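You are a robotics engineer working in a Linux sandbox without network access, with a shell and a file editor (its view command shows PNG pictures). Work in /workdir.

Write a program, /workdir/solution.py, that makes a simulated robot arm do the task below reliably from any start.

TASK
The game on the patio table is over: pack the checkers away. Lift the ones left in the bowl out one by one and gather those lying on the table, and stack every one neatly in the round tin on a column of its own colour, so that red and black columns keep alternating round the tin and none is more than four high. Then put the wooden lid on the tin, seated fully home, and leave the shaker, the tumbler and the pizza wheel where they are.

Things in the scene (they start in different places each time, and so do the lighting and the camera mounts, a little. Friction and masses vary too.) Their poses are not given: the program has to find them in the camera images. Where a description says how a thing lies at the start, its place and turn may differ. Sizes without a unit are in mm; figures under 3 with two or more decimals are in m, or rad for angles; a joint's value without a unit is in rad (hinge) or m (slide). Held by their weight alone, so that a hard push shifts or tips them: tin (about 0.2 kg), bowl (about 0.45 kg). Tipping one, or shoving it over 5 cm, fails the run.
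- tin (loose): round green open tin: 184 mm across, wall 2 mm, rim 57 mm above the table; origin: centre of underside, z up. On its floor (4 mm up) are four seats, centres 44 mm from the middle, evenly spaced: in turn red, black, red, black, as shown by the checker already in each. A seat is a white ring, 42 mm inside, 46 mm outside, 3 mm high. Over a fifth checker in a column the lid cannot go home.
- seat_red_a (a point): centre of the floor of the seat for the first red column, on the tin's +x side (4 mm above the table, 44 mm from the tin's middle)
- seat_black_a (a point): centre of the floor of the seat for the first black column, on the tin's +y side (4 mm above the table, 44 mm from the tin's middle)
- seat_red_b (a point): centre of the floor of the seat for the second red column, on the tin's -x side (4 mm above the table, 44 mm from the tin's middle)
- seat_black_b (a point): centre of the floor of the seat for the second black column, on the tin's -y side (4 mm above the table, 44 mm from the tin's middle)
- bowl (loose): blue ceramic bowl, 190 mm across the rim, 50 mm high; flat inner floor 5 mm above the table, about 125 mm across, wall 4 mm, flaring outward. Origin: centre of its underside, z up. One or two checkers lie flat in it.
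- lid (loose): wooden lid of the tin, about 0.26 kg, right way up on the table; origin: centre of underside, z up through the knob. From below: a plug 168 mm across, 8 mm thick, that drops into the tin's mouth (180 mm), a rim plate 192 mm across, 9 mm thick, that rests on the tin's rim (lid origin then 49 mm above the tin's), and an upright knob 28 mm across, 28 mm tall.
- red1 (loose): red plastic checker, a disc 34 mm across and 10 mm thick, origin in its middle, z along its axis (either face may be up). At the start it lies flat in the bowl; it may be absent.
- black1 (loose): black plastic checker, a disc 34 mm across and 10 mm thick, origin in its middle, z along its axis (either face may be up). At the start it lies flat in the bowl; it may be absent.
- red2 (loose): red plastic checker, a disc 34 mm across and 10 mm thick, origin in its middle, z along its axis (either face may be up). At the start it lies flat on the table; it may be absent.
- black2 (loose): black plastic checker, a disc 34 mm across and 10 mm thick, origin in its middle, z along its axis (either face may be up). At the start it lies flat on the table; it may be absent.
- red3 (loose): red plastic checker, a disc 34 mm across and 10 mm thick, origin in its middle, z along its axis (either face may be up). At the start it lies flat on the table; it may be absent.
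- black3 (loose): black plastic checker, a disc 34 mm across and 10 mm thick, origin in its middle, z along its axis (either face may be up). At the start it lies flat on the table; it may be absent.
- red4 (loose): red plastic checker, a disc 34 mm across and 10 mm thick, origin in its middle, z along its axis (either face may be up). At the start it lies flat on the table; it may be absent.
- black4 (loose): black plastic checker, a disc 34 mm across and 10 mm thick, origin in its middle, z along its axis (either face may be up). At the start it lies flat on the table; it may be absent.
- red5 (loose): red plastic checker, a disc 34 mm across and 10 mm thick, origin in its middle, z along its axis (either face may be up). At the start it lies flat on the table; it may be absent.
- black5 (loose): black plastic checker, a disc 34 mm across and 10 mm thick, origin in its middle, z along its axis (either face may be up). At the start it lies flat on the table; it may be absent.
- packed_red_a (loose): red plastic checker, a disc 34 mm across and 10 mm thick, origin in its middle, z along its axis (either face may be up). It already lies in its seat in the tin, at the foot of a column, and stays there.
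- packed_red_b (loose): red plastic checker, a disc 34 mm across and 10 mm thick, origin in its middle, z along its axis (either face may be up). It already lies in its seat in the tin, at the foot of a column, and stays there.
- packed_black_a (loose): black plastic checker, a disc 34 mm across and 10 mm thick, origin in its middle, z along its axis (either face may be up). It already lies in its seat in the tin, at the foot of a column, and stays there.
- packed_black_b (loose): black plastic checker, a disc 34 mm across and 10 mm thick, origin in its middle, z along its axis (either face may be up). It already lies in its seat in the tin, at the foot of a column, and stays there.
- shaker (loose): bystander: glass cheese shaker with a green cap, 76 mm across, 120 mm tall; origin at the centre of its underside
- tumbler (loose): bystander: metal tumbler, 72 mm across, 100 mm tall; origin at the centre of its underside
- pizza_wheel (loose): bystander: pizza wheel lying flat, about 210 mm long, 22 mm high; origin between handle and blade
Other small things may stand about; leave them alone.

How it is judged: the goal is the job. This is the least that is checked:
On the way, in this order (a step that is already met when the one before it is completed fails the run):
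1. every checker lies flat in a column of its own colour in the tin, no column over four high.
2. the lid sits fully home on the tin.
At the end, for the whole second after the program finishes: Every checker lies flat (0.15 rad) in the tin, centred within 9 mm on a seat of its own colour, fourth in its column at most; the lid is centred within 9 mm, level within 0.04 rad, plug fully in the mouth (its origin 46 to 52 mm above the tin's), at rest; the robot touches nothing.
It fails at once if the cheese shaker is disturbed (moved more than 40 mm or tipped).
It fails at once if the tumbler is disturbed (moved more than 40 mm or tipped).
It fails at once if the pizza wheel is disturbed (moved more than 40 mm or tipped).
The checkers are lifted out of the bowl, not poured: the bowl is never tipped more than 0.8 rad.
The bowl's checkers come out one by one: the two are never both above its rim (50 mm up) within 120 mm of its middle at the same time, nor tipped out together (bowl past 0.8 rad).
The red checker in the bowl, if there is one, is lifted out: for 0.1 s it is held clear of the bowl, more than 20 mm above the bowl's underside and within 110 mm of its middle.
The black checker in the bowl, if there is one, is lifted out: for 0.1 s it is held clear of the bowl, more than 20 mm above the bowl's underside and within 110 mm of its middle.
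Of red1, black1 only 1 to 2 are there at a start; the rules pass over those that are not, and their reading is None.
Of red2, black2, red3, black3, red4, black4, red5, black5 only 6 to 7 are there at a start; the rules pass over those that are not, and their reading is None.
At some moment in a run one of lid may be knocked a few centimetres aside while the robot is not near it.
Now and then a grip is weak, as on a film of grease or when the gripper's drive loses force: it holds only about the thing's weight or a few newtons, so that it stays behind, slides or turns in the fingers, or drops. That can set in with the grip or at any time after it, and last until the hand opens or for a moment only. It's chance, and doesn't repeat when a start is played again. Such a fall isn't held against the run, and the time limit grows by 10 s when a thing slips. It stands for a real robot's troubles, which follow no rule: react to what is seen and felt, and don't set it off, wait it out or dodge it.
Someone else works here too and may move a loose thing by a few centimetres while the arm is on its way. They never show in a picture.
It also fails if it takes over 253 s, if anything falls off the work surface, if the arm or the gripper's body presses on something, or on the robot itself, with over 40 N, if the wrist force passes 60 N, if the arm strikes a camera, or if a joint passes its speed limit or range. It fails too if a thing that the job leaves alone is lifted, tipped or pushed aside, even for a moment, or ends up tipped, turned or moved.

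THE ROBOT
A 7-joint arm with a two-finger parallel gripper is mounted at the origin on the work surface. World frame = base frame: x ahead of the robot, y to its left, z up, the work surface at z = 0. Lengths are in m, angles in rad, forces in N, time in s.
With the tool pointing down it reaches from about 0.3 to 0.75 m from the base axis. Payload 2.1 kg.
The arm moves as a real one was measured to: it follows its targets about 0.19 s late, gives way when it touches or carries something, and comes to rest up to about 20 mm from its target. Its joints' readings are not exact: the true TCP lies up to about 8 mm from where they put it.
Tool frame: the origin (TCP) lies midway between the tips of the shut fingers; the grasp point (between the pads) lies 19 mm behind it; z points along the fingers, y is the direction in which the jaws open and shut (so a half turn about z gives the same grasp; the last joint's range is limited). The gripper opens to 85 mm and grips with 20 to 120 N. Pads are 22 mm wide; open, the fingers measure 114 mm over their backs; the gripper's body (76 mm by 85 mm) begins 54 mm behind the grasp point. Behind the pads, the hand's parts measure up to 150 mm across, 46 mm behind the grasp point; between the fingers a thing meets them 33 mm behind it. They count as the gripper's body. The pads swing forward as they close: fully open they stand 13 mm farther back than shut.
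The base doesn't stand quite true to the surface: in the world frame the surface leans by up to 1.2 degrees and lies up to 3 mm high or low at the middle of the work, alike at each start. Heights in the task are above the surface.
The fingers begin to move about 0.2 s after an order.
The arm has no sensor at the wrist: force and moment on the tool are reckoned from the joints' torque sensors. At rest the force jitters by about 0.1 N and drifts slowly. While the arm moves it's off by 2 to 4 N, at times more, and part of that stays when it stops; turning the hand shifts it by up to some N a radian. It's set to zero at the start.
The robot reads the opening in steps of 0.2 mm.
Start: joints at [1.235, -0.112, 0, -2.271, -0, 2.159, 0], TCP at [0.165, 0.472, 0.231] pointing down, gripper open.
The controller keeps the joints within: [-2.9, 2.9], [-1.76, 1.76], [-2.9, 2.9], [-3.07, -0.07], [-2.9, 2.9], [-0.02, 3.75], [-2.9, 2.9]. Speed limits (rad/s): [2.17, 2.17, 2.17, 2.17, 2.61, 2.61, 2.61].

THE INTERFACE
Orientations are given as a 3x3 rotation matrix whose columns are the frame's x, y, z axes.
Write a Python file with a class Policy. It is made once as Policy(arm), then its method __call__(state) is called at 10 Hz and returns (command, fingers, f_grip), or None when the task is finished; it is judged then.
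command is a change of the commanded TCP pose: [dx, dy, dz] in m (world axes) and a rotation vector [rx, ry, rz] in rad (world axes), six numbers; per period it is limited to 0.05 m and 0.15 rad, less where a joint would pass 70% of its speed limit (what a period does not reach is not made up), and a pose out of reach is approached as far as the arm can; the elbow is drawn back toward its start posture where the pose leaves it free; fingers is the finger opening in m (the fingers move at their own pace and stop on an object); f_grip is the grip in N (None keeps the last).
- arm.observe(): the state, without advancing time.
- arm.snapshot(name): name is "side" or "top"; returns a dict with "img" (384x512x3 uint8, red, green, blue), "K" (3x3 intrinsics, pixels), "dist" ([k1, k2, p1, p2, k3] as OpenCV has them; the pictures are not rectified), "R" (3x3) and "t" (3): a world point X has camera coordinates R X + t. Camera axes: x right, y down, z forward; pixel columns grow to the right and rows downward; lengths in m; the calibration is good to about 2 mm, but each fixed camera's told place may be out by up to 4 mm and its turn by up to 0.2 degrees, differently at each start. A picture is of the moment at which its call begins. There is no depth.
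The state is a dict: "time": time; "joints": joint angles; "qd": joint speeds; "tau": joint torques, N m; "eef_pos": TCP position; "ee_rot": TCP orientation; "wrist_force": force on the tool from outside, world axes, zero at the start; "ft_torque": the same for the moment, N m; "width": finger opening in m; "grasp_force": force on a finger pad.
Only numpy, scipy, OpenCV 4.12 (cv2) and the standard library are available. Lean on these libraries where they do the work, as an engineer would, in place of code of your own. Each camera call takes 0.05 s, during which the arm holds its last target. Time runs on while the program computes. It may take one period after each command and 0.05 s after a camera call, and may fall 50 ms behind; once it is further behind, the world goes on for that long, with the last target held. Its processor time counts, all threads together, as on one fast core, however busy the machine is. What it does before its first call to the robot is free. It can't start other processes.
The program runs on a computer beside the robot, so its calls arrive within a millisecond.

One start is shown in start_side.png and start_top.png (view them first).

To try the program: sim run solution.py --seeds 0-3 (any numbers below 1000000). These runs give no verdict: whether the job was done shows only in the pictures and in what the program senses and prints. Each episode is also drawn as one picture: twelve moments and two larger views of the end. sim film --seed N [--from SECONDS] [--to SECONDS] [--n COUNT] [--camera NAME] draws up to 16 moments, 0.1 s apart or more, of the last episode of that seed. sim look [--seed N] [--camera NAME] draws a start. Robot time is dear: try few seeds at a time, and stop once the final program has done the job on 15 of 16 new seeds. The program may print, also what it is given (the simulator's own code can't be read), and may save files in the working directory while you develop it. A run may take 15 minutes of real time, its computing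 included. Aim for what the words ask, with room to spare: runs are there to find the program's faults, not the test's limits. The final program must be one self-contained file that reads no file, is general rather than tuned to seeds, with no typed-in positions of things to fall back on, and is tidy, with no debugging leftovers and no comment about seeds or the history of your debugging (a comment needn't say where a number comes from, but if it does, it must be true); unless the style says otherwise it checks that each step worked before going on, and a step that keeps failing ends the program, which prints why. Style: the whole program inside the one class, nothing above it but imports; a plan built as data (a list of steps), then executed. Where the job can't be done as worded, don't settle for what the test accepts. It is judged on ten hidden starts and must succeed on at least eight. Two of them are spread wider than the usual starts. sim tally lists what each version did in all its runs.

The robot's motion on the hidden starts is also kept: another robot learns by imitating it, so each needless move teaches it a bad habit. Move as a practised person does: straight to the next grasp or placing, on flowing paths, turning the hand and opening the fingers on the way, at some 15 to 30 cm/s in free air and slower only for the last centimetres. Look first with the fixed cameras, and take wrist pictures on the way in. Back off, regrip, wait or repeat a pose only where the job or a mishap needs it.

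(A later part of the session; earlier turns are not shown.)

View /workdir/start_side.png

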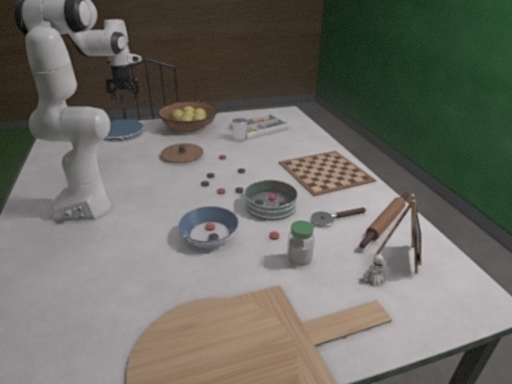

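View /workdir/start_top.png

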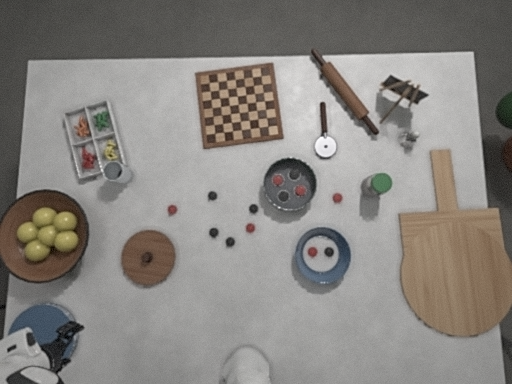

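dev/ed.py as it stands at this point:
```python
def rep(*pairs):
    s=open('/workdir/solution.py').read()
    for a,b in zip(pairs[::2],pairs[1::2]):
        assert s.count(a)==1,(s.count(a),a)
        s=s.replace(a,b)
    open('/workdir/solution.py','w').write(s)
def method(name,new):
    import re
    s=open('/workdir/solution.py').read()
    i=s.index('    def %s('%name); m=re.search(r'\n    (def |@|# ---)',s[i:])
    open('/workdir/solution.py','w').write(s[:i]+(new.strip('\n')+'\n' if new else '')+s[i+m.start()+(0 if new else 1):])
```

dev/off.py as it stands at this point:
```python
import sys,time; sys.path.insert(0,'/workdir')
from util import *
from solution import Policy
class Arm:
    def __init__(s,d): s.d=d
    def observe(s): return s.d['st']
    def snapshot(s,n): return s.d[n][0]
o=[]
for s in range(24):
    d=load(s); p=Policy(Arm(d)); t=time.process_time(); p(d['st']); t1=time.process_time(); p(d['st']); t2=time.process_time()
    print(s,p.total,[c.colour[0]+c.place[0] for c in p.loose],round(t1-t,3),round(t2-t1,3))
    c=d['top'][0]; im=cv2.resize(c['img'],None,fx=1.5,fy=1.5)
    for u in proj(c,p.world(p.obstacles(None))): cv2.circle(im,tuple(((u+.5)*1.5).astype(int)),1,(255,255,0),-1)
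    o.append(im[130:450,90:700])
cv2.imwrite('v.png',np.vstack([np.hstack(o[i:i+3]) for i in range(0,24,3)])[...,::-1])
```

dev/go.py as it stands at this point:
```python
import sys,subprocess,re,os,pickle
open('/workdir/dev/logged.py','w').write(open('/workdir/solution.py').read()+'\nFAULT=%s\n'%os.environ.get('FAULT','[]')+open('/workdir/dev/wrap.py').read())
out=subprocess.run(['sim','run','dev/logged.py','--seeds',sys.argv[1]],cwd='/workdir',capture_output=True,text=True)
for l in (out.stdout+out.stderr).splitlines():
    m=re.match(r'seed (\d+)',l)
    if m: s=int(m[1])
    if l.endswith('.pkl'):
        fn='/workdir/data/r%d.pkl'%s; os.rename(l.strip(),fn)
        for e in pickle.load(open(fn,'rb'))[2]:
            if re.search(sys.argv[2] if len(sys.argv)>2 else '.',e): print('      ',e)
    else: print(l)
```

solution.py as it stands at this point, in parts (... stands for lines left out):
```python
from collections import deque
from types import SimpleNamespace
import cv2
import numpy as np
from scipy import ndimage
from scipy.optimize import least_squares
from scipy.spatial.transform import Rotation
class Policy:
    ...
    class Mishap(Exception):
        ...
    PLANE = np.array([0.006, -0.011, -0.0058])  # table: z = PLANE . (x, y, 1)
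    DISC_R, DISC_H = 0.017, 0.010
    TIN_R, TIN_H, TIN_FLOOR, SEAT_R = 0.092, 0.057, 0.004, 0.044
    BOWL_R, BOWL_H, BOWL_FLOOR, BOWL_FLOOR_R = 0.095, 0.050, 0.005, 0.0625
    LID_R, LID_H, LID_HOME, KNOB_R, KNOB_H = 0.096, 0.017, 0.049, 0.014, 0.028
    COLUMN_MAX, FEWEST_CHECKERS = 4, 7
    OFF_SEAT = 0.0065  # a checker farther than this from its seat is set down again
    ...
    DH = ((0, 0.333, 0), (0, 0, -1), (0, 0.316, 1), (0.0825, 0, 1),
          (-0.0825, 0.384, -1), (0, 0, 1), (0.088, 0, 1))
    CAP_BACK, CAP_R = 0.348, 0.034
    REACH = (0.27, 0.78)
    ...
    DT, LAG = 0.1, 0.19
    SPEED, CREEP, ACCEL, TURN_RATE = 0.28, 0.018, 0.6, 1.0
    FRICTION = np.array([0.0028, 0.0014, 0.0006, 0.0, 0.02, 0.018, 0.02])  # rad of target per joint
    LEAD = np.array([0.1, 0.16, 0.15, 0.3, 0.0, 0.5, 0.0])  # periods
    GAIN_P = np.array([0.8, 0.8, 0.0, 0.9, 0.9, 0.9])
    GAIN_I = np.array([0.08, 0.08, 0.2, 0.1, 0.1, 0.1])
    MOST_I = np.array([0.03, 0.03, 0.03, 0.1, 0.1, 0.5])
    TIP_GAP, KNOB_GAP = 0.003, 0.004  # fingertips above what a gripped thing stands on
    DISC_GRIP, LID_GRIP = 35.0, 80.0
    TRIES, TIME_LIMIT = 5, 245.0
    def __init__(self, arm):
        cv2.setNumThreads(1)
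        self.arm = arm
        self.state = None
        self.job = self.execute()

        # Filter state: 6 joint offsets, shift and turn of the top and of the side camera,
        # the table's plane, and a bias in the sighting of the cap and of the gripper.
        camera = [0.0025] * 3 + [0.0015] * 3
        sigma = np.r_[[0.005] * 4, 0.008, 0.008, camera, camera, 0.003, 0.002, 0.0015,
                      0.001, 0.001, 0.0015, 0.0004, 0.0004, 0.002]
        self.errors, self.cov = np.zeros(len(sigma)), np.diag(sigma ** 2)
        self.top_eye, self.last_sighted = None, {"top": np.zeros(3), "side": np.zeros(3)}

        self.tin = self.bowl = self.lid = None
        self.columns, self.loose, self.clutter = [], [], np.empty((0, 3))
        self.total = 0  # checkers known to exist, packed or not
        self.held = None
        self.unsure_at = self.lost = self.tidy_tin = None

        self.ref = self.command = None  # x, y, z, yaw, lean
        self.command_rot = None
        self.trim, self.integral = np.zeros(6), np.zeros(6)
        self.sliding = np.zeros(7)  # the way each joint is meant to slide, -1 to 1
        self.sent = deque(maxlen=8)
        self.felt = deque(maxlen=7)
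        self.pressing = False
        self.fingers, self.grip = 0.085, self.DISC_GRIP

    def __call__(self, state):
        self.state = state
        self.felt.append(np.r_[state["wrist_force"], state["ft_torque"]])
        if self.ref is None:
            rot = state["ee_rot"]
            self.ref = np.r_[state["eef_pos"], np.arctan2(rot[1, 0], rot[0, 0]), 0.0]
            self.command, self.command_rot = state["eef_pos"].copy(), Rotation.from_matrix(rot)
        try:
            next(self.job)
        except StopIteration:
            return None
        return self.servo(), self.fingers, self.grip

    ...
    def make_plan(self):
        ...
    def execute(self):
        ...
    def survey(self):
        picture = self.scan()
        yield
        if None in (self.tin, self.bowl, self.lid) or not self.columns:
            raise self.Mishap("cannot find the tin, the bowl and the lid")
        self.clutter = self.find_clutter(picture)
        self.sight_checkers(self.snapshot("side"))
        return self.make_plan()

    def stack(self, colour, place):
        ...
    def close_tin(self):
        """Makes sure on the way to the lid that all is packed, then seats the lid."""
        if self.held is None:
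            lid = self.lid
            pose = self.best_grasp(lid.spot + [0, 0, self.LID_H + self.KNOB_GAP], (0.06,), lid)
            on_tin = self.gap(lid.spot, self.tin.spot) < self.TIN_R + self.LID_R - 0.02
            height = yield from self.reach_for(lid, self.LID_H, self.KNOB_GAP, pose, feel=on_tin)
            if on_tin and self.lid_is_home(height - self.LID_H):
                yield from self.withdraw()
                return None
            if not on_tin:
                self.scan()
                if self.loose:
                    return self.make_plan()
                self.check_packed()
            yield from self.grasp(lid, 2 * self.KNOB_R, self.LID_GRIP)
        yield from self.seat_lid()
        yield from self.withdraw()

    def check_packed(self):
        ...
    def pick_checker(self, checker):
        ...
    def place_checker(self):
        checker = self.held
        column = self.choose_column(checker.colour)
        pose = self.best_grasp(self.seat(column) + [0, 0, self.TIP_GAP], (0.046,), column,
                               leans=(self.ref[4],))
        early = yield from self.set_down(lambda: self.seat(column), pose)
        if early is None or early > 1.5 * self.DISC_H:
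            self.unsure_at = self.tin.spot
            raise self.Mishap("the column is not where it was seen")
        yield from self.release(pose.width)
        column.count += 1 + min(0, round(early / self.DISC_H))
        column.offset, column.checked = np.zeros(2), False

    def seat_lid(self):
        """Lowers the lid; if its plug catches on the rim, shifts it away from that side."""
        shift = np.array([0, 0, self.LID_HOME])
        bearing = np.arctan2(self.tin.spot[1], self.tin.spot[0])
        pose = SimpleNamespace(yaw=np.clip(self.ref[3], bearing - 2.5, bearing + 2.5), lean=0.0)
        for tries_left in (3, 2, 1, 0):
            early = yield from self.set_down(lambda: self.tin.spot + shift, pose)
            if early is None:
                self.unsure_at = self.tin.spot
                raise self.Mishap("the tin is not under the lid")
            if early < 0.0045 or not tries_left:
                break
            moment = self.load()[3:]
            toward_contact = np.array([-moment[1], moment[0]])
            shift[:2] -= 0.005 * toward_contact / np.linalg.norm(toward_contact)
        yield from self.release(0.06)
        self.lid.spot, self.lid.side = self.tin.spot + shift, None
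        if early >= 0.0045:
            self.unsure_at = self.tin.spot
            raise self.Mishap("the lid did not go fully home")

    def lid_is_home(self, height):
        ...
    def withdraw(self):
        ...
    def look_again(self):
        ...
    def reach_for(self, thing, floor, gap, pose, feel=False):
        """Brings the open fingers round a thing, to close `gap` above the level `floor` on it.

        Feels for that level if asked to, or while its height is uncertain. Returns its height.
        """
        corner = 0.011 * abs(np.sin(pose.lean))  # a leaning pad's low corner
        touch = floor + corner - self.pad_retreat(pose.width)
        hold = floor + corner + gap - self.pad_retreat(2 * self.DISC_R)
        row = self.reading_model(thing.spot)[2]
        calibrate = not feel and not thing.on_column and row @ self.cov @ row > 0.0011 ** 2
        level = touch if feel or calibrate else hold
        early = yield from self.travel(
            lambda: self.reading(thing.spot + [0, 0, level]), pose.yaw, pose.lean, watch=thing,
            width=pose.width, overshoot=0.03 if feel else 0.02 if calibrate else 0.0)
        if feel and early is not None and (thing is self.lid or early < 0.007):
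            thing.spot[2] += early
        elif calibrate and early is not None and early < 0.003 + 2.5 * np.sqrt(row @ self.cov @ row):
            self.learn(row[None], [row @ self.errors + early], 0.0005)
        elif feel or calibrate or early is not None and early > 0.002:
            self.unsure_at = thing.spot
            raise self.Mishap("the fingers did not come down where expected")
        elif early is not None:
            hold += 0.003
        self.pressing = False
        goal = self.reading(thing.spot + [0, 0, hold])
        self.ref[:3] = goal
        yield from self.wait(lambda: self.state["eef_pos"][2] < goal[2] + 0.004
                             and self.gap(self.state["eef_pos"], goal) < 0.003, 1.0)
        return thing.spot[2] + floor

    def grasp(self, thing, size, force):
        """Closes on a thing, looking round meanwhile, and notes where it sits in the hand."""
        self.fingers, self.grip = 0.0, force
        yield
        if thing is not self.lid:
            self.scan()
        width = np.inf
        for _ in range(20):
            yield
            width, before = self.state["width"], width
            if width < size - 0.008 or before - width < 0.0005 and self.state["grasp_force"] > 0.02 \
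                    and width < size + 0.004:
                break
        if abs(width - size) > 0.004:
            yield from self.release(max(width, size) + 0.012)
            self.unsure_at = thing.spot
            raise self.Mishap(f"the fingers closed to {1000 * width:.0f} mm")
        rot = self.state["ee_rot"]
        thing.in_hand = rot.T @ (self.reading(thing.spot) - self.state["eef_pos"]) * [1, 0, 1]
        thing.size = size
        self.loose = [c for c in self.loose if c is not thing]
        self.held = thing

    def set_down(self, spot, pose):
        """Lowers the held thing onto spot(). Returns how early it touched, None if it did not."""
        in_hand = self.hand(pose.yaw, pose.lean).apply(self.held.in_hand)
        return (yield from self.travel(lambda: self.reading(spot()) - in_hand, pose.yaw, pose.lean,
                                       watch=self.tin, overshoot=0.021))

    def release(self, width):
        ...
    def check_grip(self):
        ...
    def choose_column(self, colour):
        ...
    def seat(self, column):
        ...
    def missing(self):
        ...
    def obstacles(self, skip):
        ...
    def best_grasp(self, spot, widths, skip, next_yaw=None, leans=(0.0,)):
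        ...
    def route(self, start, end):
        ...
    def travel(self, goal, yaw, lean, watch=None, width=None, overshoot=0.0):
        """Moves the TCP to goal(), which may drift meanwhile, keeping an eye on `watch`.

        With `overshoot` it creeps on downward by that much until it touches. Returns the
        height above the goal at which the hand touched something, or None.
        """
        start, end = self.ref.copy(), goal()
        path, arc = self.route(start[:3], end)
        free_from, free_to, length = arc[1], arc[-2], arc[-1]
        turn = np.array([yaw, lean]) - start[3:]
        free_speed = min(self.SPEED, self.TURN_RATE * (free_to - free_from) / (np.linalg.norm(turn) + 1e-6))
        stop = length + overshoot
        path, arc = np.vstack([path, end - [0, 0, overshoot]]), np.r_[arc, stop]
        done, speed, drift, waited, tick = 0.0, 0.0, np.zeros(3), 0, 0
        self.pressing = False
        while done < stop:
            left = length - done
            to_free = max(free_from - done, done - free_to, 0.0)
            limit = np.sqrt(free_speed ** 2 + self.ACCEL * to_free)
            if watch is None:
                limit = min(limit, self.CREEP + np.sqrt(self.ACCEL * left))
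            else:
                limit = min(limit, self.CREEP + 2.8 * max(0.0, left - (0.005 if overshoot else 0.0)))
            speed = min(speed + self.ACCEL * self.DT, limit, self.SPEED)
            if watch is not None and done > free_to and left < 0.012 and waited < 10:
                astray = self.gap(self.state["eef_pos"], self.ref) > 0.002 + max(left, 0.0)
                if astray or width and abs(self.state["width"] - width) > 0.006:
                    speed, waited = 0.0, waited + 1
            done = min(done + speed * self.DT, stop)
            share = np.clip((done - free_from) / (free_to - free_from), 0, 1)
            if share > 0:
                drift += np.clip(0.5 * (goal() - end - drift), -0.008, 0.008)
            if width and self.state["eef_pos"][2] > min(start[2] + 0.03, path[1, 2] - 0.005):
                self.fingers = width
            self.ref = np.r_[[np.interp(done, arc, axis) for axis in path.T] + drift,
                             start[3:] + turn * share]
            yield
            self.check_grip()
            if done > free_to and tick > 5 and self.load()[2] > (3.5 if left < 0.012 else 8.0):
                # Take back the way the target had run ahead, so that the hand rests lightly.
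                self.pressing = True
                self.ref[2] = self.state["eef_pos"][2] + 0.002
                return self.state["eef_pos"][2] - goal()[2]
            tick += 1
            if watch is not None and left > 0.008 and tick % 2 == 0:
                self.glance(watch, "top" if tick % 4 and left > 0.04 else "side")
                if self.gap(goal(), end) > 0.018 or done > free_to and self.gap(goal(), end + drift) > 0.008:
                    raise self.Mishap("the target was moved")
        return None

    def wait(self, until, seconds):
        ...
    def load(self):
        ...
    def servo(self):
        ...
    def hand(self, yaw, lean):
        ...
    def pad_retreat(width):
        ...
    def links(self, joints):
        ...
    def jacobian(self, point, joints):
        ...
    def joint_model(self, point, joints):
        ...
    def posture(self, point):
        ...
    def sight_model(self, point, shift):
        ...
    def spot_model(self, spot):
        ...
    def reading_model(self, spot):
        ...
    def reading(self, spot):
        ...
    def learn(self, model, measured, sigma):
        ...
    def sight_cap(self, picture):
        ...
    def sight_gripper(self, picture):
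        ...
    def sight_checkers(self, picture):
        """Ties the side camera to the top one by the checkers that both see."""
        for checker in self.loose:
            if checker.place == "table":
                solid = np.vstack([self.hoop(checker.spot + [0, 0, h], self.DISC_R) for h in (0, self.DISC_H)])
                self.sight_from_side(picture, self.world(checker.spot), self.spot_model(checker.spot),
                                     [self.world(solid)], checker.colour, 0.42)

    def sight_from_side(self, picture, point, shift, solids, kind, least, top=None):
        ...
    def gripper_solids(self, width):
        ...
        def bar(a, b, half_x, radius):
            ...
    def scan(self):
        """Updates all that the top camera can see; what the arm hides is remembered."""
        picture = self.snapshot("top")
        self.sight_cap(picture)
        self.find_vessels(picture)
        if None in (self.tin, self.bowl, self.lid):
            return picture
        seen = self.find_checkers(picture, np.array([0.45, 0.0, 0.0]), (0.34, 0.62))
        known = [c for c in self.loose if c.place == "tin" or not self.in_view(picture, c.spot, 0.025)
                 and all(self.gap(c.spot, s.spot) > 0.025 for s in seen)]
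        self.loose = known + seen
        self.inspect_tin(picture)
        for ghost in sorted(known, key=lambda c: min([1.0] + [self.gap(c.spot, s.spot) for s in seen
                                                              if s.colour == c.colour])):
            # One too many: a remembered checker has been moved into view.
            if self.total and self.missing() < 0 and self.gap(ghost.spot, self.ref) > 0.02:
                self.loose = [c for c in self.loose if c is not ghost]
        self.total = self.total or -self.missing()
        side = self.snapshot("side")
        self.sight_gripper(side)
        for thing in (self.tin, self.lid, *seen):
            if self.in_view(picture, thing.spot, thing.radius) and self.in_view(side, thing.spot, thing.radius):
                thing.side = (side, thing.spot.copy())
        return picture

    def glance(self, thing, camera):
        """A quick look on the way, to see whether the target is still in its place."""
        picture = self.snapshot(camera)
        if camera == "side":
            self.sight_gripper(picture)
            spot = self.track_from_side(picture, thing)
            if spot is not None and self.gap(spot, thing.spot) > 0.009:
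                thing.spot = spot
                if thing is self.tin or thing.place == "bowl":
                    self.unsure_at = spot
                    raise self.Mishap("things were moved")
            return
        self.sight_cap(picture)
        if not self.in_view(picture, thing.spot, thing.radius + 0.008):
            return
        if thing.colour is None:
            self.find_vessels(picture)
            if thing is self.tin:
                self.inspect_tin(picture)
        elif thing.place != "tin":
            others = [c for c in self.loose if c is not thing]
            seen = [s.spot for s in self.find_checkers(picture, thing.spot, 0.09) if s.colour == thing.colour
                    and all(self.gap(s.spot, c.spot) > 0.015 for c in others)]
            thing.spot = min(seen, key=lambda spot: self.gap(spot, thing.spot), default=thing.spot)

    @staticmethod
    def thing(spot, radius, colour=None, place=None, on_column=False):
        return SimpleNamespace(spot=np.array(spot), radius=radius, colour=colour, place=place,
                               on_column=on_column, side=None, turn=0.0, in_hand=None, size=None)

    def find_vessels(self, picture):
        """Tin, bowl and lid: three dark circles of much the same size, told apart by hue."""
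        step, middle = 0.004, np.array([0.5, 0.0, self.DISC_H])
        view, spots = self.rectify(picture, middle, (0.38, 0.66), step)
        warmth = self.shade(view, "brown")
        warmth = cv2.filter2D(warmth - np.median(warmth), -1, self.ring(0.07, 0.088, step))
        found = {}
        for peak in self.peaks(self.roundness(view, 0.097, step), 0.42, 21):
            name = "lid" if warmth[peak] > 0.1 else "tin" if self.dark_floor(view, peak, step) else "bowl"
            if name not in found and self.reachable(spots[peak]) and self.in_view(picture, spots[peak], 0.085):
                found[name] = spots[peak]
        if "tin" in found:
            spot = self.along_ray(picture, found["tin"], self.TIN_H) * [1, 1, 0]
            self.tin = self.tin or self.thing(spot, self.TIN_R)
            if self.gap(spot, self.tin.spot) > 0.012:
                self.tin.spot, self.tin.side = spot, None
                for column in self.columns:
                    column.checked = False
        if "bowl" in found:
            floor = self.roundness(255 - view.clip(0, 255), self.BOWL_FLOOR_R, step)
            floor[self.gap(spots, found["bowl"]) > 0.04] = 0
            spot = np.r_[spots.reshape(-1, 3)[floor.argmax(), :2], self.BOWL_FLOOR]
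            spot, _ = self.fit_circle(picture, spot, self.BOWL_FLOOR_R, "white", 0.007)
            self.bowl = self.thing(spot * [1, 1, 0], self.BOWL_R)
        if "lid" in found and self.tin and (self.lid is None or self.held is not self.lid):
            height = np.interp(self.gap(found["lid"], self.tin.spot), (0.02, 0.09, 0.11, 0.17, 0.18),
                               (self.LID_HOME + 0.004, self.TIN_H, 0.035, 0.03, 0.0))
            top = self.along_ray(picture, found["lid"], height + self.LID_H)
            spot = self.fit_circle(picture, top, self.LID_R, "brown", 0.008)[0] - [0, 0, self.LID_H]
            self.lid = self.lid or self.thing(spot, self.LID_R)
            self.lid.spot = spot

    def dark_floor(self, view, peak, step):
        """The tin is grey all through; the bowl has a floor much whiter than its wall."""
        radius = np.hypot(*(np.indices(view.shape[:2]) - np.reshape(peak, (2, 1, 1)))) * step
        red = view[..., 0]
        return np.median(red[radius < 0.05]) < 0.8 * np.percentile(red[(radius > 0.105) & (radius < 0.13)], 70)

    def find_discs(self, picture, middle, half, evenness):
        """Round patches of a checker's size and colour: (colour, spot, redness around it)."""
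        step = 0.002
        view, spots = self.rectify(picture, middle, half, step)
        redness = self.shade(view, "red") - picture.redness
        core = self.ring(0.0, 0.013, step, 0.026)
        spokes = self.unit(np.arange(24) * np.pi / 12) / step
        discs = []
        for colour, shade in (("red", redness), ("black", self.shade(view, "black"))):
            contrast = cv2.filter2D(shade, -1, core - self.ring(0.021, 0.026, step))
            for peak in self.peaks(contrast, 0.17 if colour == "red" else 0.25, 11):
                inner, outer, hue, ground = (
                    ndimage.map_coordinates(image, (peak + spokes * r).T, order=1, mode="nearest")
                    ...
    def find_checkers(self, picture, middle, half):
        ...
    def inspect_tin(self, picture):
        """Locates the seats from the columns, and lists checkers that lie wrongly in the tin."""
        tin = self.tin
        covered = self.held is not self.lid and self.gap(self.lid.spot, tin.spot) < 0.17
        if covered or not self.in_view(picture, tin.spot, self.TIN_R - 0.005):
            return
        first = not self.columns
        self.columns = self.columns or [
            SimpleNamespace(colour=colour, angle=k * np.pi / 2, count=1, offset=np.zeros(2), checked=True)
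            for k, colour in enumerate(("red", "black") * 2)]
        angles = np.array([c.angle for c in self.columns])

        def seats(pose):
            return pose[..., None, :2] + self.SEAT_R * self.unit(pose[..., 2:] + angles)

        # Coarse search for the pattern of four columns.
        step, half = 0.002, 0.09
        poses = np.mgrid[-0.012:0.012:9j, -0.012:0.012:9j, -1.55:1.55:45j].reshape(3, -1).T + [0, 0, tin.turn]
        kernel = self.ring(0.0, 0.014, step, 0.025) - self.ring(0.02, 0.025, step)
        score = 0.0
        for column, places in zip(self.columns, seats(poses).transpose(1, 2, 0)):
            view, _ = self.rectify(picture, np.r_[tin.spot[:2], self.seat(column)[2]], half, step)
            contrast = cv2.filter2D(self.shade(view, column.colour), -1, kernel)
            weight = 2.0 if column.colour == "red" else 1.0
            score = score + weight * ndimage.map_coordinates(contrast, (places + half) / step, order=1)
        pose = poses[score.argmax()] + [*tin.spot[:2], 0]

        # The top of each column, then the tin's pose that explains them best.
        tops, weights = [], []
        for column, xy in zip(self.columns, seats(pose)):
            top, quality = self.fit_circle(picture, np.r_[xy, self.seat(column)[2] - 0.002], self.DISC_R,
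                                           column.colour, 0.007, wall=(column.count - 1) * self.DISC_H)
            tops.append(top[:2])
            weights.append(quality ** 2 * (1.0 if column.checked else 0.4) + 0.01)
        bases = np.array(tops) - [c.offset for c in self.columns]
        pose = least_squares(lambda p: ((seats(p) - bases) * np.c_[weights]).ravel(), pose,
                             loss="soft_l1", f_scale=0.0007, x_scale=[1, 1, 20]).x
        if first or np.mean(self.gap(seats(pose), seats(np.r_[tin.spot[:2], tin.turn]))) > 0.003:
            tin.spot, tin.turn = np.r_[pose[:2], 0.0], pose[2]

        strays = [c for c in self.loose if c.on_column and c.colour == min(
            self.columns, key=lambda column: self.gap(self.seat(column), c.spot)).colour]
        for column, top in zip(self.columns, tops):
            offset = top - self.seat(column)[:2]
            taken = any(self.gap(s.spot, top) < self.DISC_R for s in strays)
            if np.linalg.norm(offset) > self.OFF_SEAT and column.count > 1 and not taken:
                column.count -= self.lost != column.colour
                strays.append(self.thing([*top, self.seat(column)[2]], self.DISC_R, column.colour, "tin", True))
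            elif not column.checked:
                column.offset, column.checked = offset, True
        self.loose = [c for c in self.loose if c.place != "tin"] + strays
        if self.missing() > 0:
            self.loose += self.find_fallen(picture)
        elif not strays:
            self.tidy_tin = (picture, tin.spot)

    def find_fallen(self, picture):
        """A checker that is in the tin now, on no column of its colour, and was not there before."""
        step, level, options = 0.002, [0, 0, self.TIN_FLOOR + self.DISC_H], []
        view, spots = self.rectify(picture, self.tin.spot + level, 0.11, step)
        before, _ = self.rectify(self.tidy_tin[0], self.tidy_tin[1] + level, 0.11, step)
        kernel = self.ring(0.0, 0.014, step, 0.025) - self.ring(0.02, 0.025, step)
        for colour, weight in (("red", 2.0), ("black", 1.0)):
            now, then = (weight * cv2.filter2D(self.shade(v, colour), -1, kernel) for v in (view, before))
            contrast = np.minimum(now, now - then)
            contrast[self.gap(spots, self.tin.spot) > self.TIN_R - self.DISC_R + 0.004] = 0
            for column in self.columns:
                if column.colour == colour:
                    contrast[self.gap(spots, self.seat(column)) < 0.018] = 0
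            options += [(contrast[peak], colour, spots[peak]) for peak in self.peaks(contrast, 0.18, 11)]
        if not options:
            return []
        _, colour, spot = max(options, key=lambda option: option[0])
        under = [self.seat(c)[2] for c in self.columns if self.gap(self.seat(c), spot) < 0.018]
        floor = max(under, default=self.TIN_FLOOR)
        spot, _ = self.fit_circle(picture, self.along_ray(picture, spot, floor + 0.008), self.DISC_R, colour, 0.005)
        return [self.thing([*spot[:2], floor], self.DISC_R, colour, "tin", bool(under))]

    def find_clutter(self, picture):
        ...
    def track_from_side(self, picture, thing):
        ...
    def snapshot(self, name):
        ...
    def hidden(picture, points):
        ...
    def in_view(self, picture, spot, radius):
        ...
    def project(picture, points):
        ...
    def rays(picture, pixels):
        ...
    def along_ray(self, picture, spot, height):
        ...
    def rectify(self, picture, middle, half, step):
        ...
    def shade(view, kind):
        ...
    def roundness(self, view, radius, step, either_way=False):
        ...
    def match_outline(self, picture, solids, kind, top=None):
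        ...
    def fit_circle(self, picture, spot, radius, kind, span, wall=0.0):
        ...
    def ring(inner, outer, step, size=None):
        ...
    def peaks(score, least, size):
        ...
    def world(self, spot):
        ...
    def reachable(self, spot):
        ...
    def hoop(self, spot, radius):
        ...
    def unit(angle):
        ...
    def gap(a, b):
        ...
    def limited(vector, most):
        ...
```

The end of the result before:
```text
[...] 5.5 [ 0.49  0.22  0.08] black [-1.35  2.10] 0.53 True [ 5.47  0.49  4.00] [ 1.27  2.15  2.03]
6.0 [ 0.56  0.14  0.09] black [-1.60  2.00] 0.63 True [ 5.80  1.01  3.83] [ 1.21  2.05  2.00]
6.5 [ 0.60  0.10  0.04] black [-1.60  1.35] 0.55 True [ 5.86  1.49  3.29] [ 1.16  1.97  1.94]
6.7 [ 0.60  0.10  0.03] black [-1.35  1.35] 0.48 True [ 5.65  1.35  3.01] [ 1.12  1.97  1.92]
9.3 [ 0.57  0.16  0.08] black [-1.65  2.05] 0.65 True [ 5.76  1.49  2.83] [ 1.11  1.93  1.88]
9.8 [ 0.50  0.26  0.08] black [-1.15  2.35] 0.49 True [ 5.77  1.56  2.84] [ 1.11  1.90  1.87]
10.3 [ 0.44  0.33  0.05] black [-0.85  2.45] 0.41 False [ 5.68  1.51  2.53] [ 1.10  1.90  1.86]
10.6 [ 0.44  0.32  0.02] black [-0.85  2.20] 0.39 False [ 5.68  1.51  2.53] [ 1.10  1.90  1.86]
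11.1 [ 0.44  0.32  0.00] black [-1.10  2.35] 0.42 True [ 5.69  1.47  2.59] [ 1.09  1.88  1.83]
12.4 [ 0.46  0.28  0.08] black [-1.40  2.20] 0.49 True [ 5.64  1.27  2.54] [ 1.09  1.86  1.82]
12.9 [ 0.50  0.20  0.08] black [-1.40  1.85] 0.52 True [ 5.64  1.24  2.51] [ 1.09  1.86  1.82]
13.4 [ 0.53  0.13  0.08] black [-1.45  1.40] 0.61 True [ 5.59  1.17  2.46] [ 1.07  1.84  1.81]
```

```bash
cd /workdir/dev; python3 - <<'E'
from ed import *
method('dark_floor','')
method('find_vessels','''
    def find_vessels(self, picture):
        """Tin, bowl and lid: three dark circles of much the same size, told apart by what is inside."""
        step = 0.004
        view, spots = self.rectify(picture, np.array([0.5, 0.0, self.DISC_H]), (0.38, 0.7), step)
        outline = self.roundness(view, 0.097, step)
        floors = self.roundness(255 - view.clip(0, 255), self.BOWL_FLOOR_R, step)
        warmth = self.shade(view, "brown")
        warmth = cv2.filter2D(warmth - np.median(warmth), -1, self.ring(0.07, 0.088, step))
        red = self.shade(view, "red") - picture.redness > 0.2
        found = {}
        for peak in self.peaks(outline, 0.28, 21)[:6]:
            spot = spots[peak]
            if not self.reachable(spot) or not self.in_view(picture, spot, 0.06):
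                continue
            distance = self.gap(spots, spot)
            floor = np.where(distance < 0.04, floors, 0)
            if warmth[peak] > 0.06:
                top = self.along_ray(picture, spot, self.lid_level(spot) + self.LID_H)
                top, _ = self.fit_circle(picture, top, self.LID_R, "brown", 0.01)
                top, quality = self.fit_circle(picture, top, self.LID_R - 0.001, "brown", 0.008)
                if quality > 0.6:
                    found.setdefault("lid", top - [0, 0, self.LID_H])
            elif floor.max() > 0.5 and warmth[peak] < -0.05:
                spot = np.r_[spots.reshape(-1, 3)[floor.argmax(), :2], self.BOWL_FLOOR]
                found.setdefault("bowl", self.fit_circle(picture, spot, self.BOWL_FLOOR_R, "white", 0.007)[0] * [1, 1, 0])
            elif outline[peak] > 0.42 and red[distance < 0.07].mean() > 0.05 and self.in_view(picture, spot, 0.085):
                found.setdefault("tin", self.along_ray(picture, spot, self.TIN_H) * [1, 1, 0])
        if self.tin is None and len(found) == 3:
            self.tin, self.bowl, self.lid = (self.thing(found[name], radius) for name, radius in (
                ("tin", self.TIN_R), ("bowl", self.BOWL_R), ("lid", self.LID_R)))
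        if self.tin is None:
            return
        self.bowl.spot = found.get("bowl", self.bowl.spot)
        if self.held is not self.lid:
            self.lid.spot = found.get("lid", self.lid.spot)
        if self.gap(found.get("tin", self.tin.spot), self.tin.spot) > 0.012:
            self.tin.spot, self.tin.side = found["tin"], None

    def lid_level(self, spot):
        """About how high a lid lies at this spot: in the tin's mouth, on or against its rim, or flat."""
        if self.tin is None:
            return 0.0
        return np.interp(self.gap(spot, self.tin.spot), (0.02, 0.09, 0.11, 0.17, 0.18),
                         (self.LID_HOME + 0.004, self.TIN_H, 0.035, 0.03, 0.0))
''')
rep('''        if None in (self.tin, self.bowl, self.lid) or not self.columns:''','''        if not self.columns:''',
'''        if None in (self.tin, self.bowl, self.lid):''','''        if self.tin is None:''',
'''        early = yield from self.set_down(lambda: self.seat(column), pose)
        if early is None or early > 1.5 * self.DISC_H:
''','''        early = yield from self.set_down(lambda: self.seat(column), pose)
        # No touch is felt through a weak grip; the top camera checks the result either way.
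        if early is not None and early > 1.5 * self.DISC_H:
''','column.count += 1 + min(0, round(early / self.DISC_H))','column.count += 1','overshoot=0.021','overshoot=0.013 if self.held is self.lid else 0.01',
'''            if early is None:
                self.unsure_at = self.tin.spot
                raise self.Mishap("the tin is not under the lid")
            if early < 0.0045 or not tries_left:
''','''            home = early is None or early < 0.004
            if home or not tries_left:
''','''        if early >= 0.0045:
            self.unsure_at = self.tin.spot
            raise self.Mishap("the lid did not go fully home")''','''        if early is None or not home or weak:
            self.unsure_at = self.tin.spot
            raise self.Mishap("the lid was not felt to go fully home")''',
'''        yield from self.release(0.06)
''','''        weak = self.state["grasp_force"] < 0.3 * self.LID_GRIP
        yield from self.release(0.06)
''',
'done > free_to and left < 0.012 and waited < 10','done > free_to and 0 < left < 0.012 and waited < 6','> 0.002 + max(left, 0.0)','> 0.002 + 0.7 * left',
'self.felt = deque(maxlen=7)','self.felt = deque(maxlen=9)','0.0011 ** 2','0.0013 ** 2','checker.colour, 0.42)','checker.colour, 0.3 if checker.colour == "red" else 0.5)',
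'self.gap(spot, thing.spot) > 0.009','self.gap(spot, thing.spot) > (0.012 if thing.colour else 0.008)',
'if abs(width - size) > 0.004:','if not size - 0.006 < width < size + 0.003:',
'''        for column, top in zip(self.columns, tops):
''','''        unchecked = [c for c in self.columns if not c.checked]
        for column, top in zip(self.columns, tops):
''','''        if self.missing() > 0:
            self.loose += self.find_fallen(picture)
        elif not strays:
            self.tidy_tin = (picture, tin.spot)
''','''        suspects = ("red", "black") if self.missing() > 0 else {c.colour for c in unchecked if c.count > 1}
        fallen = self.find_fallen(picture, suspects) if suspects and not strays else None
        if fallen:
            if self.missing() <= 0:  # it slid off the column it was put on
                min((c for c in unchecked if c.colour == fallen.colour),
                    key=lambda c: self.gap(self.seat(c), fallen.spot)).count -= 1
            self.loose.append(fallen)
        elif not strays and self.missing() <= 0:
            self.tidy_tin = (picture, tin.spot)
''','def find_fallen(self, picture):','def find_fallen(self, picture, colours):','''        for colour, weight in (("red", 2.0), ("black", 1.0)):
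''','''        for colour in colours:
            weight = 1.5 if colour == "red" else 1.0
''','''            return []
        _, colour''','''            return None
        _, colour''','return [self.thing([*spot[:2], floor], self.DISC_R, colour, "tin", bool(under))]','return self.thing([*spot[:2], floor], self.DISC_R, colour, "tin", bool(under))')
E
OPENBLAS_NUM_THREADS=1 python3 off.py | cut -d' ' -f1,2 | tr '\n' ';';time timeout 1500 python3 go.py 0-5 'touch|down|COLS|TIN|SIDE|MISS' | cut -c1-150
```

```text
0 13;1 12;2 13;3 12;4 12;5 11;6 13;7 13;8 13;9 13;10 12;11 12;12 13;13 12;14 13;15 11;16 11;17 12;18 12;19 13;20 12;21 13;22 12;23 11;seed 0: ran (89.77 s, 0.77 s of it while the program computed)
  peaks (forces smoothed over 0.04 s; joint_speed as a share of its limit): {'wrist_N': 25.05, 'joint_speed': 0.49}; upsets: ['lid knocked at 43.5 s']
  printed:
    68.1 s, stack black tin: the fingers did not come down where expected
    73.1 s, stack black tin: the fingers did not come down where expected
    78.1 s, stack black tin: the fingers did not come down where expected
    83.0 s, stack black tin: the fingers did not come down where expected
    88.0 s, stack black tin: the fingers did not come down where expected
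    Stopping: this step failed 5 times.
       0.0 COLS r1[0. 0.] b1[0. 0.] r1[0. 0.] b1[0. 0.]
       0.0 TIN shift [ 3.6 -1.3  0. ]
       4.0 touch innov [-0.4]
       7.7 down early -1.8 err [-0.3  1.7] corr [ 5.9 -0.1  4.6] load [-0.2  0.8  4.4  0.1  0.2 -0. ]
       8.5 SIDE red [-5.9  2.2  0. ]
       9.0 SIDE red [-5.9  2.2  0. ]
       9.5 SIDE red [-5.9  2.2  0. ]
       10.0 SIDE red [-6.3  0.3  0. ]
       10.2 SIDE red [-7.2  0.6  0. ]
       10.7 COLS r1[0. 0.] b2*[-0.4 -0.6] r1[0. 0.] b1[0. 0.]
       15.0 down early -1.9 err [0.4 1.2] corr [ 6.5 -0.2  4. ] load [-0.5  0.5  3.8  0.   0.2 -0. ]
       16.8 SIDE red [7.3 3.3 0. ]
       17.6 COLS r1[0. 0.] b2[-0.4 -0.6] r2*[-0.2  0.2] b1[0. 0.]
       21.1 down early -1.2 err [ 0.7 -0.5] corr [ 6.  -1.4  4.1] load [-1.7  0.1  3.6 -0.1  0.3  0.1]
       27.0 down early 0.2 err [-0.7 -0.6] corr [ 6.3 -1.1  4. ] load [-1.5  0.  10.7 -0.   0.5 -0. ]
       30.2 COLS r3*[-0.3 -0.3] b2[-0.4 -0.6] r2[-0.2  0.2] b1[0. 0.]
       33.9 down early 0.9 err [2.3 0.4] corr [ 6.2 -1.7  3.9] load [-0.8 -1.3  4.4 -0.1  0.2  0. ]
       37.2 COLS r3[-0.3 -0.3] b2[-0.4 -0.6] r3*[-0.2 -0.6] b1[0. 0.]
       41.0 down early 0.5 err [ 0.5 -0.2] corr [ 5.8 -2.1  3.9] load [-1.7  0.5  4.   0.2  0.4  0.1]
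       46.5 down early -0.8 err [-0.6 -1.4] corr [ 5.5 -2.5  3.8] load [-2.6 -1.1  6.6 -0.3  0.6  0.1]
       51.8 down early -0.0 err [-0.3  0.3] corr [ 5.4 -2.6  3.8] load [-0.1 -0.7  3.7 -0.1  0.1  0. ]
       55.0 COLS r3[-0.3 -0.3] b2[-0.4 -0.6] r4*[-1.4 -1.6] b2*[-2.2 -0.3]
       59.2 down early -1.6 err [ 2.7 -0.7] corr [ 5.3 -2.3  3.9] load [-1.5 -0.1  4.7 -0.   0.4  0. ]
       64.6 touch innov [-1.6]
       64.6 COLS r3[-0.3 -0.3] b3*[ 1.  -3.6] r4[-1.4 -1.6] b2[-2.2 -0.3]
       75.3 TIN shift [ 4.1 -0.3  0. ]
       85.2 TIN shift [3.7 3.7 0. ]
seed 1: ran (47.88 s, 0.43 s of it while the program computed)
  peaks (forces smoothed over 0.04 s; joint_speed as a share of its limit): {'wrist_N': 12.83, 'joint_speed': 0.44}; upsets: ['lid knocked at 35.9 s']
  printed:
    23.9 s, stack black tin: the fingers closed to 16 mm
    29.6 s, stack black tin: the fingers did not come down where expected
    35.2 s, stack black tin: the fingers did not come down where expected
    40.8 s, stack black tin: the fingers did not come down where expected
    46.4 s, stack black tin: the fingers did not come down where expected
    Stopping: this step failed 5 times.
       0.0 COLS r1[0. 0.] b1[0. 0.] r1[0. 0.] b1[0. 0.]
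       0.0 TIN shift [4.6 0.1 0. ]
       4.1 touch innov [1.8]
       8.5 down early None err [0.4 0.7] corr [ 8.2 -2.7  4.9] load [-1.1  0.2  2.8 -0.   0.   0.1]
       11.1 COLS r1[0. 0.] b2*[-0.2  0.4] r1[0. 0.] b1[0. 0.]
       14.7 down early -1.2 err [0.3 1. ] corr [ 8.7 -3.1  4.4] load [-1.9 -0.2  4.1 -0.1  0.3  0. ]
       17.6 COLS r1[0. 0.] b2[-0.2  0.4] r1[0. 0.] b1*[-0.8 -0.8]
       20.6 down early -1.1 err [-1.  -1.3] corr [ 8.3 -2.5  4.7] load [-0.8 -1.1  7.7 -0.   0.3 -0.1]
       26.2 COLS r1[0. 0.] b3*[ 0.6 -1.4] r1[0. 0.] b1[-0.8 -0.8]
       43.3 TIN shift [ 3.1 -1.2  0. ]
seed 2: ran (58.05 s, 0.7 s of it while the program computed)
  peaks (forces smoothed over 0.04 s; joint_speed as a share of its limit): {'wrist_N': 6.51, 'joint_speed': 0.53}; upsets: ['red2 was moved 19 mm at 
  printed:
    31.9 s, stack black tin: the fingers closed to 16 mm
    38.4 s, stack black tin: the fingers closed to 22 mm
    44.3 s, stack black tin: the fingers did not come down where expected
    49.7 s, stack black tin: the fingers did not come down where expected
    56.5 s, stack black tin: the fingers closed to 22 mm
    Stopping: this step failed 5 times.
       0.0 COLS r1[0. 0.] b1[0. 0.] r1[0. 0.] b1[0. 0.]
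       0.0 TIN shift [-2.4 -7.3  0. ]
       3.6 touch innov [5.2]
       8.8 down early None err [0.3 1.9] corr [ 6.2 -2.1  5.1] load [-0.8 -0.5  2.9 -0.   0.3 -0.1]
       12.2 COLS r1[0. 0.] b2*[ 0.6 -0.8] r1[0. 0.] b1[0. 0.]
       16.2 down early -2.3 err [-0.7  1.3] corr [ 5.9 -1.6  4.5] load [ 0.2 -0.9  5.4 -0.1  0.3  0. ]
       22.1 down early -0.6 err [ 0.5 -0.1] corr [ 4.8 -2.5  4.4] load [-0.5 -1.8  4.2  0.   0.2 -0. ]
       25.1 COLS r1*[ 0.2 -1.6] b2[ 0.6 -0.8] r2*[0.1 1.5] b1[0. 0.]
       28.7 down early -0.5 err [1.8 1.6] corr [ 4.7 -2.6  4.1] load [ 0.7 -1.2  4.8  0.1  0.2  0. ]
       34.1 COLS r1[ 0.2 -1.6] b2[ 0.6 -0.8] r3*[-0.7 -1.2] b1[0. 0.]
       46.6 TIN shift [-2.4 -2.5  0. ]
seed 3: ran (97.25 s, 0.85 s of it while the program computed)
  peaks (forces smoothed over 0.04 s; joint_speed as a share of its limit): {'wrist_N': 29.18, 'joint_speed': 0.43}; upsets: ['red2 was moved 25 mm at
  printed:
    9.2 s, stack red table: the target was moved
    10.7 s, stack red table: the target was moved
    14.6 s, stack red table: the fingers closed to 13 mm
    38.9 s, stack black tin: the fingers closed to 25 mm
    54.7 s, stack black tin: the fingers did not come down where expected
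    59.1 s, stack black tin: the fingers did not come down where expected
    63.3 s, stack black tin: the fingers did not come down where expected
    78.4 s, stack black tin: the fingers did not come down where expected
    82.7 s, stack black tin: the fingers did not come down where expected
    87.0 s, stack black tin: the fingers did not come down where expected
    91.2 s, stack black tin: the fingers did not come down where expected
    95.5 s, stack black tin: the fingers did not come down where expected
    Stopping: this step failed 5 times.
       0.0 COLS r1[0. 0.] b1[0. 0.] r1[0. 0.] b1[0. 0.]
       0.0 TIN shift [ 1.3 -0.6  0. ]
       4.0 touch innov [0.7]
       8.7 down early -2.3 err [-0.1  2.5] corr [ 6.5 -0.3  4.5] load [-1.6  2.2  3.9  0.2  0.3  0.1]
       10.7 SIDE red [-33.3 -67.4   0. ]
       17.0 COLS r1*[ 0.2 -1.7] b1[0. 0.] r1[0. 0.] b1[0. 0.]
       22.9 down early -1.7 err [ 0.6 -0.8] corr [ 5.9 -0.1  3.8] load [-1.1  1.9  4.8  0.3  0.4  0. ]
       29.4 down early 0.3 err [0.7 1.3] corr [ 6.3 -0.1  3.5] load [-3.7  0.7 11.6  0.2  0.9 -0. ]
       32.2 COLS r2*[ 1.  -4.1] b1[0. 0.] r2*[-0.9  0.2] b1[0. 0.]
       32.2 TIN shift [-0.3  3.7  0. ]
       35.6 down early -0.5 err [ 1.7 -0.8] corr [ 6.1 -0.4  3.6] load [-0.8  0.1  4.5 -0.   0.2 -0. ]
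       41.2 COLS r2[ 1.  -4.1] b1[0. 0.] r2*[-0.1 -1.1] b1[0. 0.]
       47.7 down early None err [-0.7  1.6] corr [ 5.8 -0.5  3.7] load [ 0.4 -0.9  0.9 -0.  -0.1 -0. ]
       50.5 COLS r2*[1.6 0.4] b1[0. 0.] r2[-0.1 -1.1] b1[0. 0.]
       50.5 TIN shift [-1.1  2.8  0. ]
       53.4 down early 9.4 err [ 2.7 -1.9] corr [ 6.  -0.7  3.5] load [-1.4  1.7  6.9  0.2  0.1  0. ]
       56.7 COLS r2[1.6 0.4] b1[0. 0.] r3*[ 1.6 -2.3] b1[0. 0.]
       56.7 TIN shift [-0.9  2.7  0. ]
       65.2 TIN shift [3.9 1.9 0. ]
       71.1 down early None err [-0.1 -0.8] corr [ 5.6 -1.   3.6] load [ 1.1 -0.4  0.1 -0.  -0.1 -0. ]
       74.1 COLS r2*[-3.   0.4] b1[0. 0.] r3[ 1.6 -2.3] b1[0. 0.]
       77.2 down early 9.3 err [-0.5  0.4] corr [ 5.8 -1.   3.5] load [-1.4  0.4  5.5  0.1  0.4 -0. ]
       80.4 COLS r2[-3.   0.4] b1[0. 0.] r4*[2.1 1.2] b1[0. 0.]
       88.9 TIN shift [3.3 4.4 0. ]
       93.2 TIN shift [3.7 0.  0. ]
seed 4: ran (67.56 s, 0.41 s of it while the program computed)
  peaks (forces smoothed over 0.04 s; joint_speed as a share of its limit): {'wrist_N': 26.11, 'joint_speed': 0.5}
  printed:
    5.6 s, stack black bowl: the checker stayed behind
    9.6 s, stack black bowl: the fingers closed to -0 mm
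    44.3 s, stack black tin: the fingers did not come down where expected
    49.9 s, stack black tin: the fingers did not come down where expected
    55.1 s, stack black tin: the fingers did not come down where expected
    60.1 s, stack black tin: the fingers did not come down where expected
    66.0 s, stack black tin: the fingers did not come down where expected
    Stopping: this step failed 5 times.
       0.0 COLS r1[0. 0.] b1[0. 0.] r1[0. 0.] b1[0. 0.]
       0.0 TIN shift [6. 0. 0.]
       4.5 touch innov [0.6]
       20.6 down early -2.3 err [-0.4  1. ] corr [ 7.2 -3.1  3.7] load [-0.   0.4  4.   0.1  0.1  0. ]
       30.1 down early -1.1 err [-0.  -1.2] corr [ 6.2 -4.2  3.8] load [-0.7 -0.6  4.2 -0.1  0.2 -0. ]
       32.6 COLS r1[0. 0.] b2*[-1.1  0.3] r1[0. 0.] b2*[0.  1.7]
       36.0 down early -0.2 err [-0.   1.1] corr [ 6.2 -4.2  3.8] load [-1.3  1.1  3.8  0.2  0.3  0. ]
       39.0 COLS r1[0. 0.] b2[-1.1  0.3] r1[0. 0.] b2*[-1.1  1. ]
       42.2 down early -1.4 err [-0.6 -1.5] corr [ 6.7 -3.6  3.7] load [-1.8  0.2  3.7  0.   0.3 -0. ]
       46.9 COLS r1[0. 0.] b3*[-1.4 -0.5] r1[0. 0.] b2[-1.1  1. ]
       52.2 TIN shift [-2.6  1.8  0. ]
       62.4 TIN shift [ 4.9 -0.5  0. ]
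seed 5: ran (99.53 s, 0.53 s of it while the program computed)
  peaks (forces smoothed over 0.04 s; joint_speed as a share of its limit): {'wrist_N': 23.62, 'joint_speed': 0.43}; upsets: ['lid knocked at 20.5 s']
  printed:
    43.6 s, stack black tin: the fingers did not come down where expected
    48.9 s, stack black tin: the fingers did not come down where expected
    54.5 s, stack black tin: the fingers did not come down where expected
    60.0 s, stack black tin: the fingers did not come down where expected
    76.7 s, stack black tin: the fingers did not come down where expected
    82.0 s, stack black tin: the fingers did not come down where expected
    87.0 s, stack black tin: the fingers did not come down where expected
    92.2 s, stack black tin: the fingers did not come down where expected
    97.8 s, stack black tin: the fingers did not come down where expected
    Stopping: this step failed 5 times.
       0.0 COLS r1[0. 0.] b1[0. 0.] r1[0. 0.] b1[0. 0.]
       0.0 TIN shift [-0.8  2.5  0. ]
       6.2 touch innov [-0.]
       9.8 down early 0.2 err [-1.1  0.9] corr [5.4 0.8 1.8] load [-1.3  0.8  4.8  0.3  0.3 -0. ]
       16.1 down early None err [ 1.7 -0.2] corr [ 5.7 -0.7  1.7] load [-0.4 -1.1  0.4 -0.4  0.2  0.1]
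       18.9 COLS r2*[-0.4 -1.8] b1[0. 0.] r2*[-0.  -0.1] b1[0. 0.]
       22.2 down early -0.3 err [-1.1 -0.1] corr [ 5.9 -0.8  1.8] load [-1.6  0.1  4.3  0.1  0.4 -0. ]
       24.9 COLS r2[-0.4 -1.8] b1[0. 0.] r3*[-1.4 -1.9] b1[0. 0.]
       28.2 down early -0.9 err [-1.1 -0.6] corr [ 5.8 -1.6  1.7] load [-2.9  0.8  6.8  0.4  0.7 -0.1]
       34.4 down early -0.0 err [-0.5  0.3] corr [ 5.8 -1.4  1.7] load [-2.9 -0.6 10.1 -0.4  0.9 -0. ]
       37.1 COLS r3*[-0.   1.6] b1[0. 0.] r3[-1.4 -1.9] b1*[-0.6  0.2]
       40.7 down early -1.4 err [ 0.5 -0.9] corr [ 5.4 -2.2  1.7] load [-0.4  0.4  4.8  0.1  0.2 -0.1]
       45.9 COLS r3[-0.   1.6] b2*[-1.6 -2.6] r3[-1.4 -1.9] b1[-0.6  0.2]
       62.5 TIN shift [3.2 0.7 0. ]
       62.5 MISSING 1 bta
       66.2 MISSING 1 bta
       69.2 down early 9.8 err [-1.1  1.9] corr [ 5.8 -1.7  1.8] load [-1.9  1.5  4.3  0.4  0.3 -0. ]
       73.2 touch innov [3.4]
       73.2 COLS r3[-0.   1.6] b2[-1.6 -2.6] r3[-1.4 -1.9] b2*[-1.1  0.2]
       89.2 TIN shift [1.9 2.9 0. ]
seed 0 drawn, picture: /workdir/pics/film_39_0.png
seed 1 drawn, picture: /workdir/pics/film_39_1.png
seed 2 drawn, picture: /workdir/pics/film_39_2.png
seed 3 drawn, picture: /workdir/pics/film_39_3.png
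seed 4 drawn, picture: /workdir/pics/film_39_4.png
seed 5 drawn, picture: /workdir/pics/film_39_5.png
6 run

real	4m45.955s
user	0m0.510s
sys	0m0.060s
```

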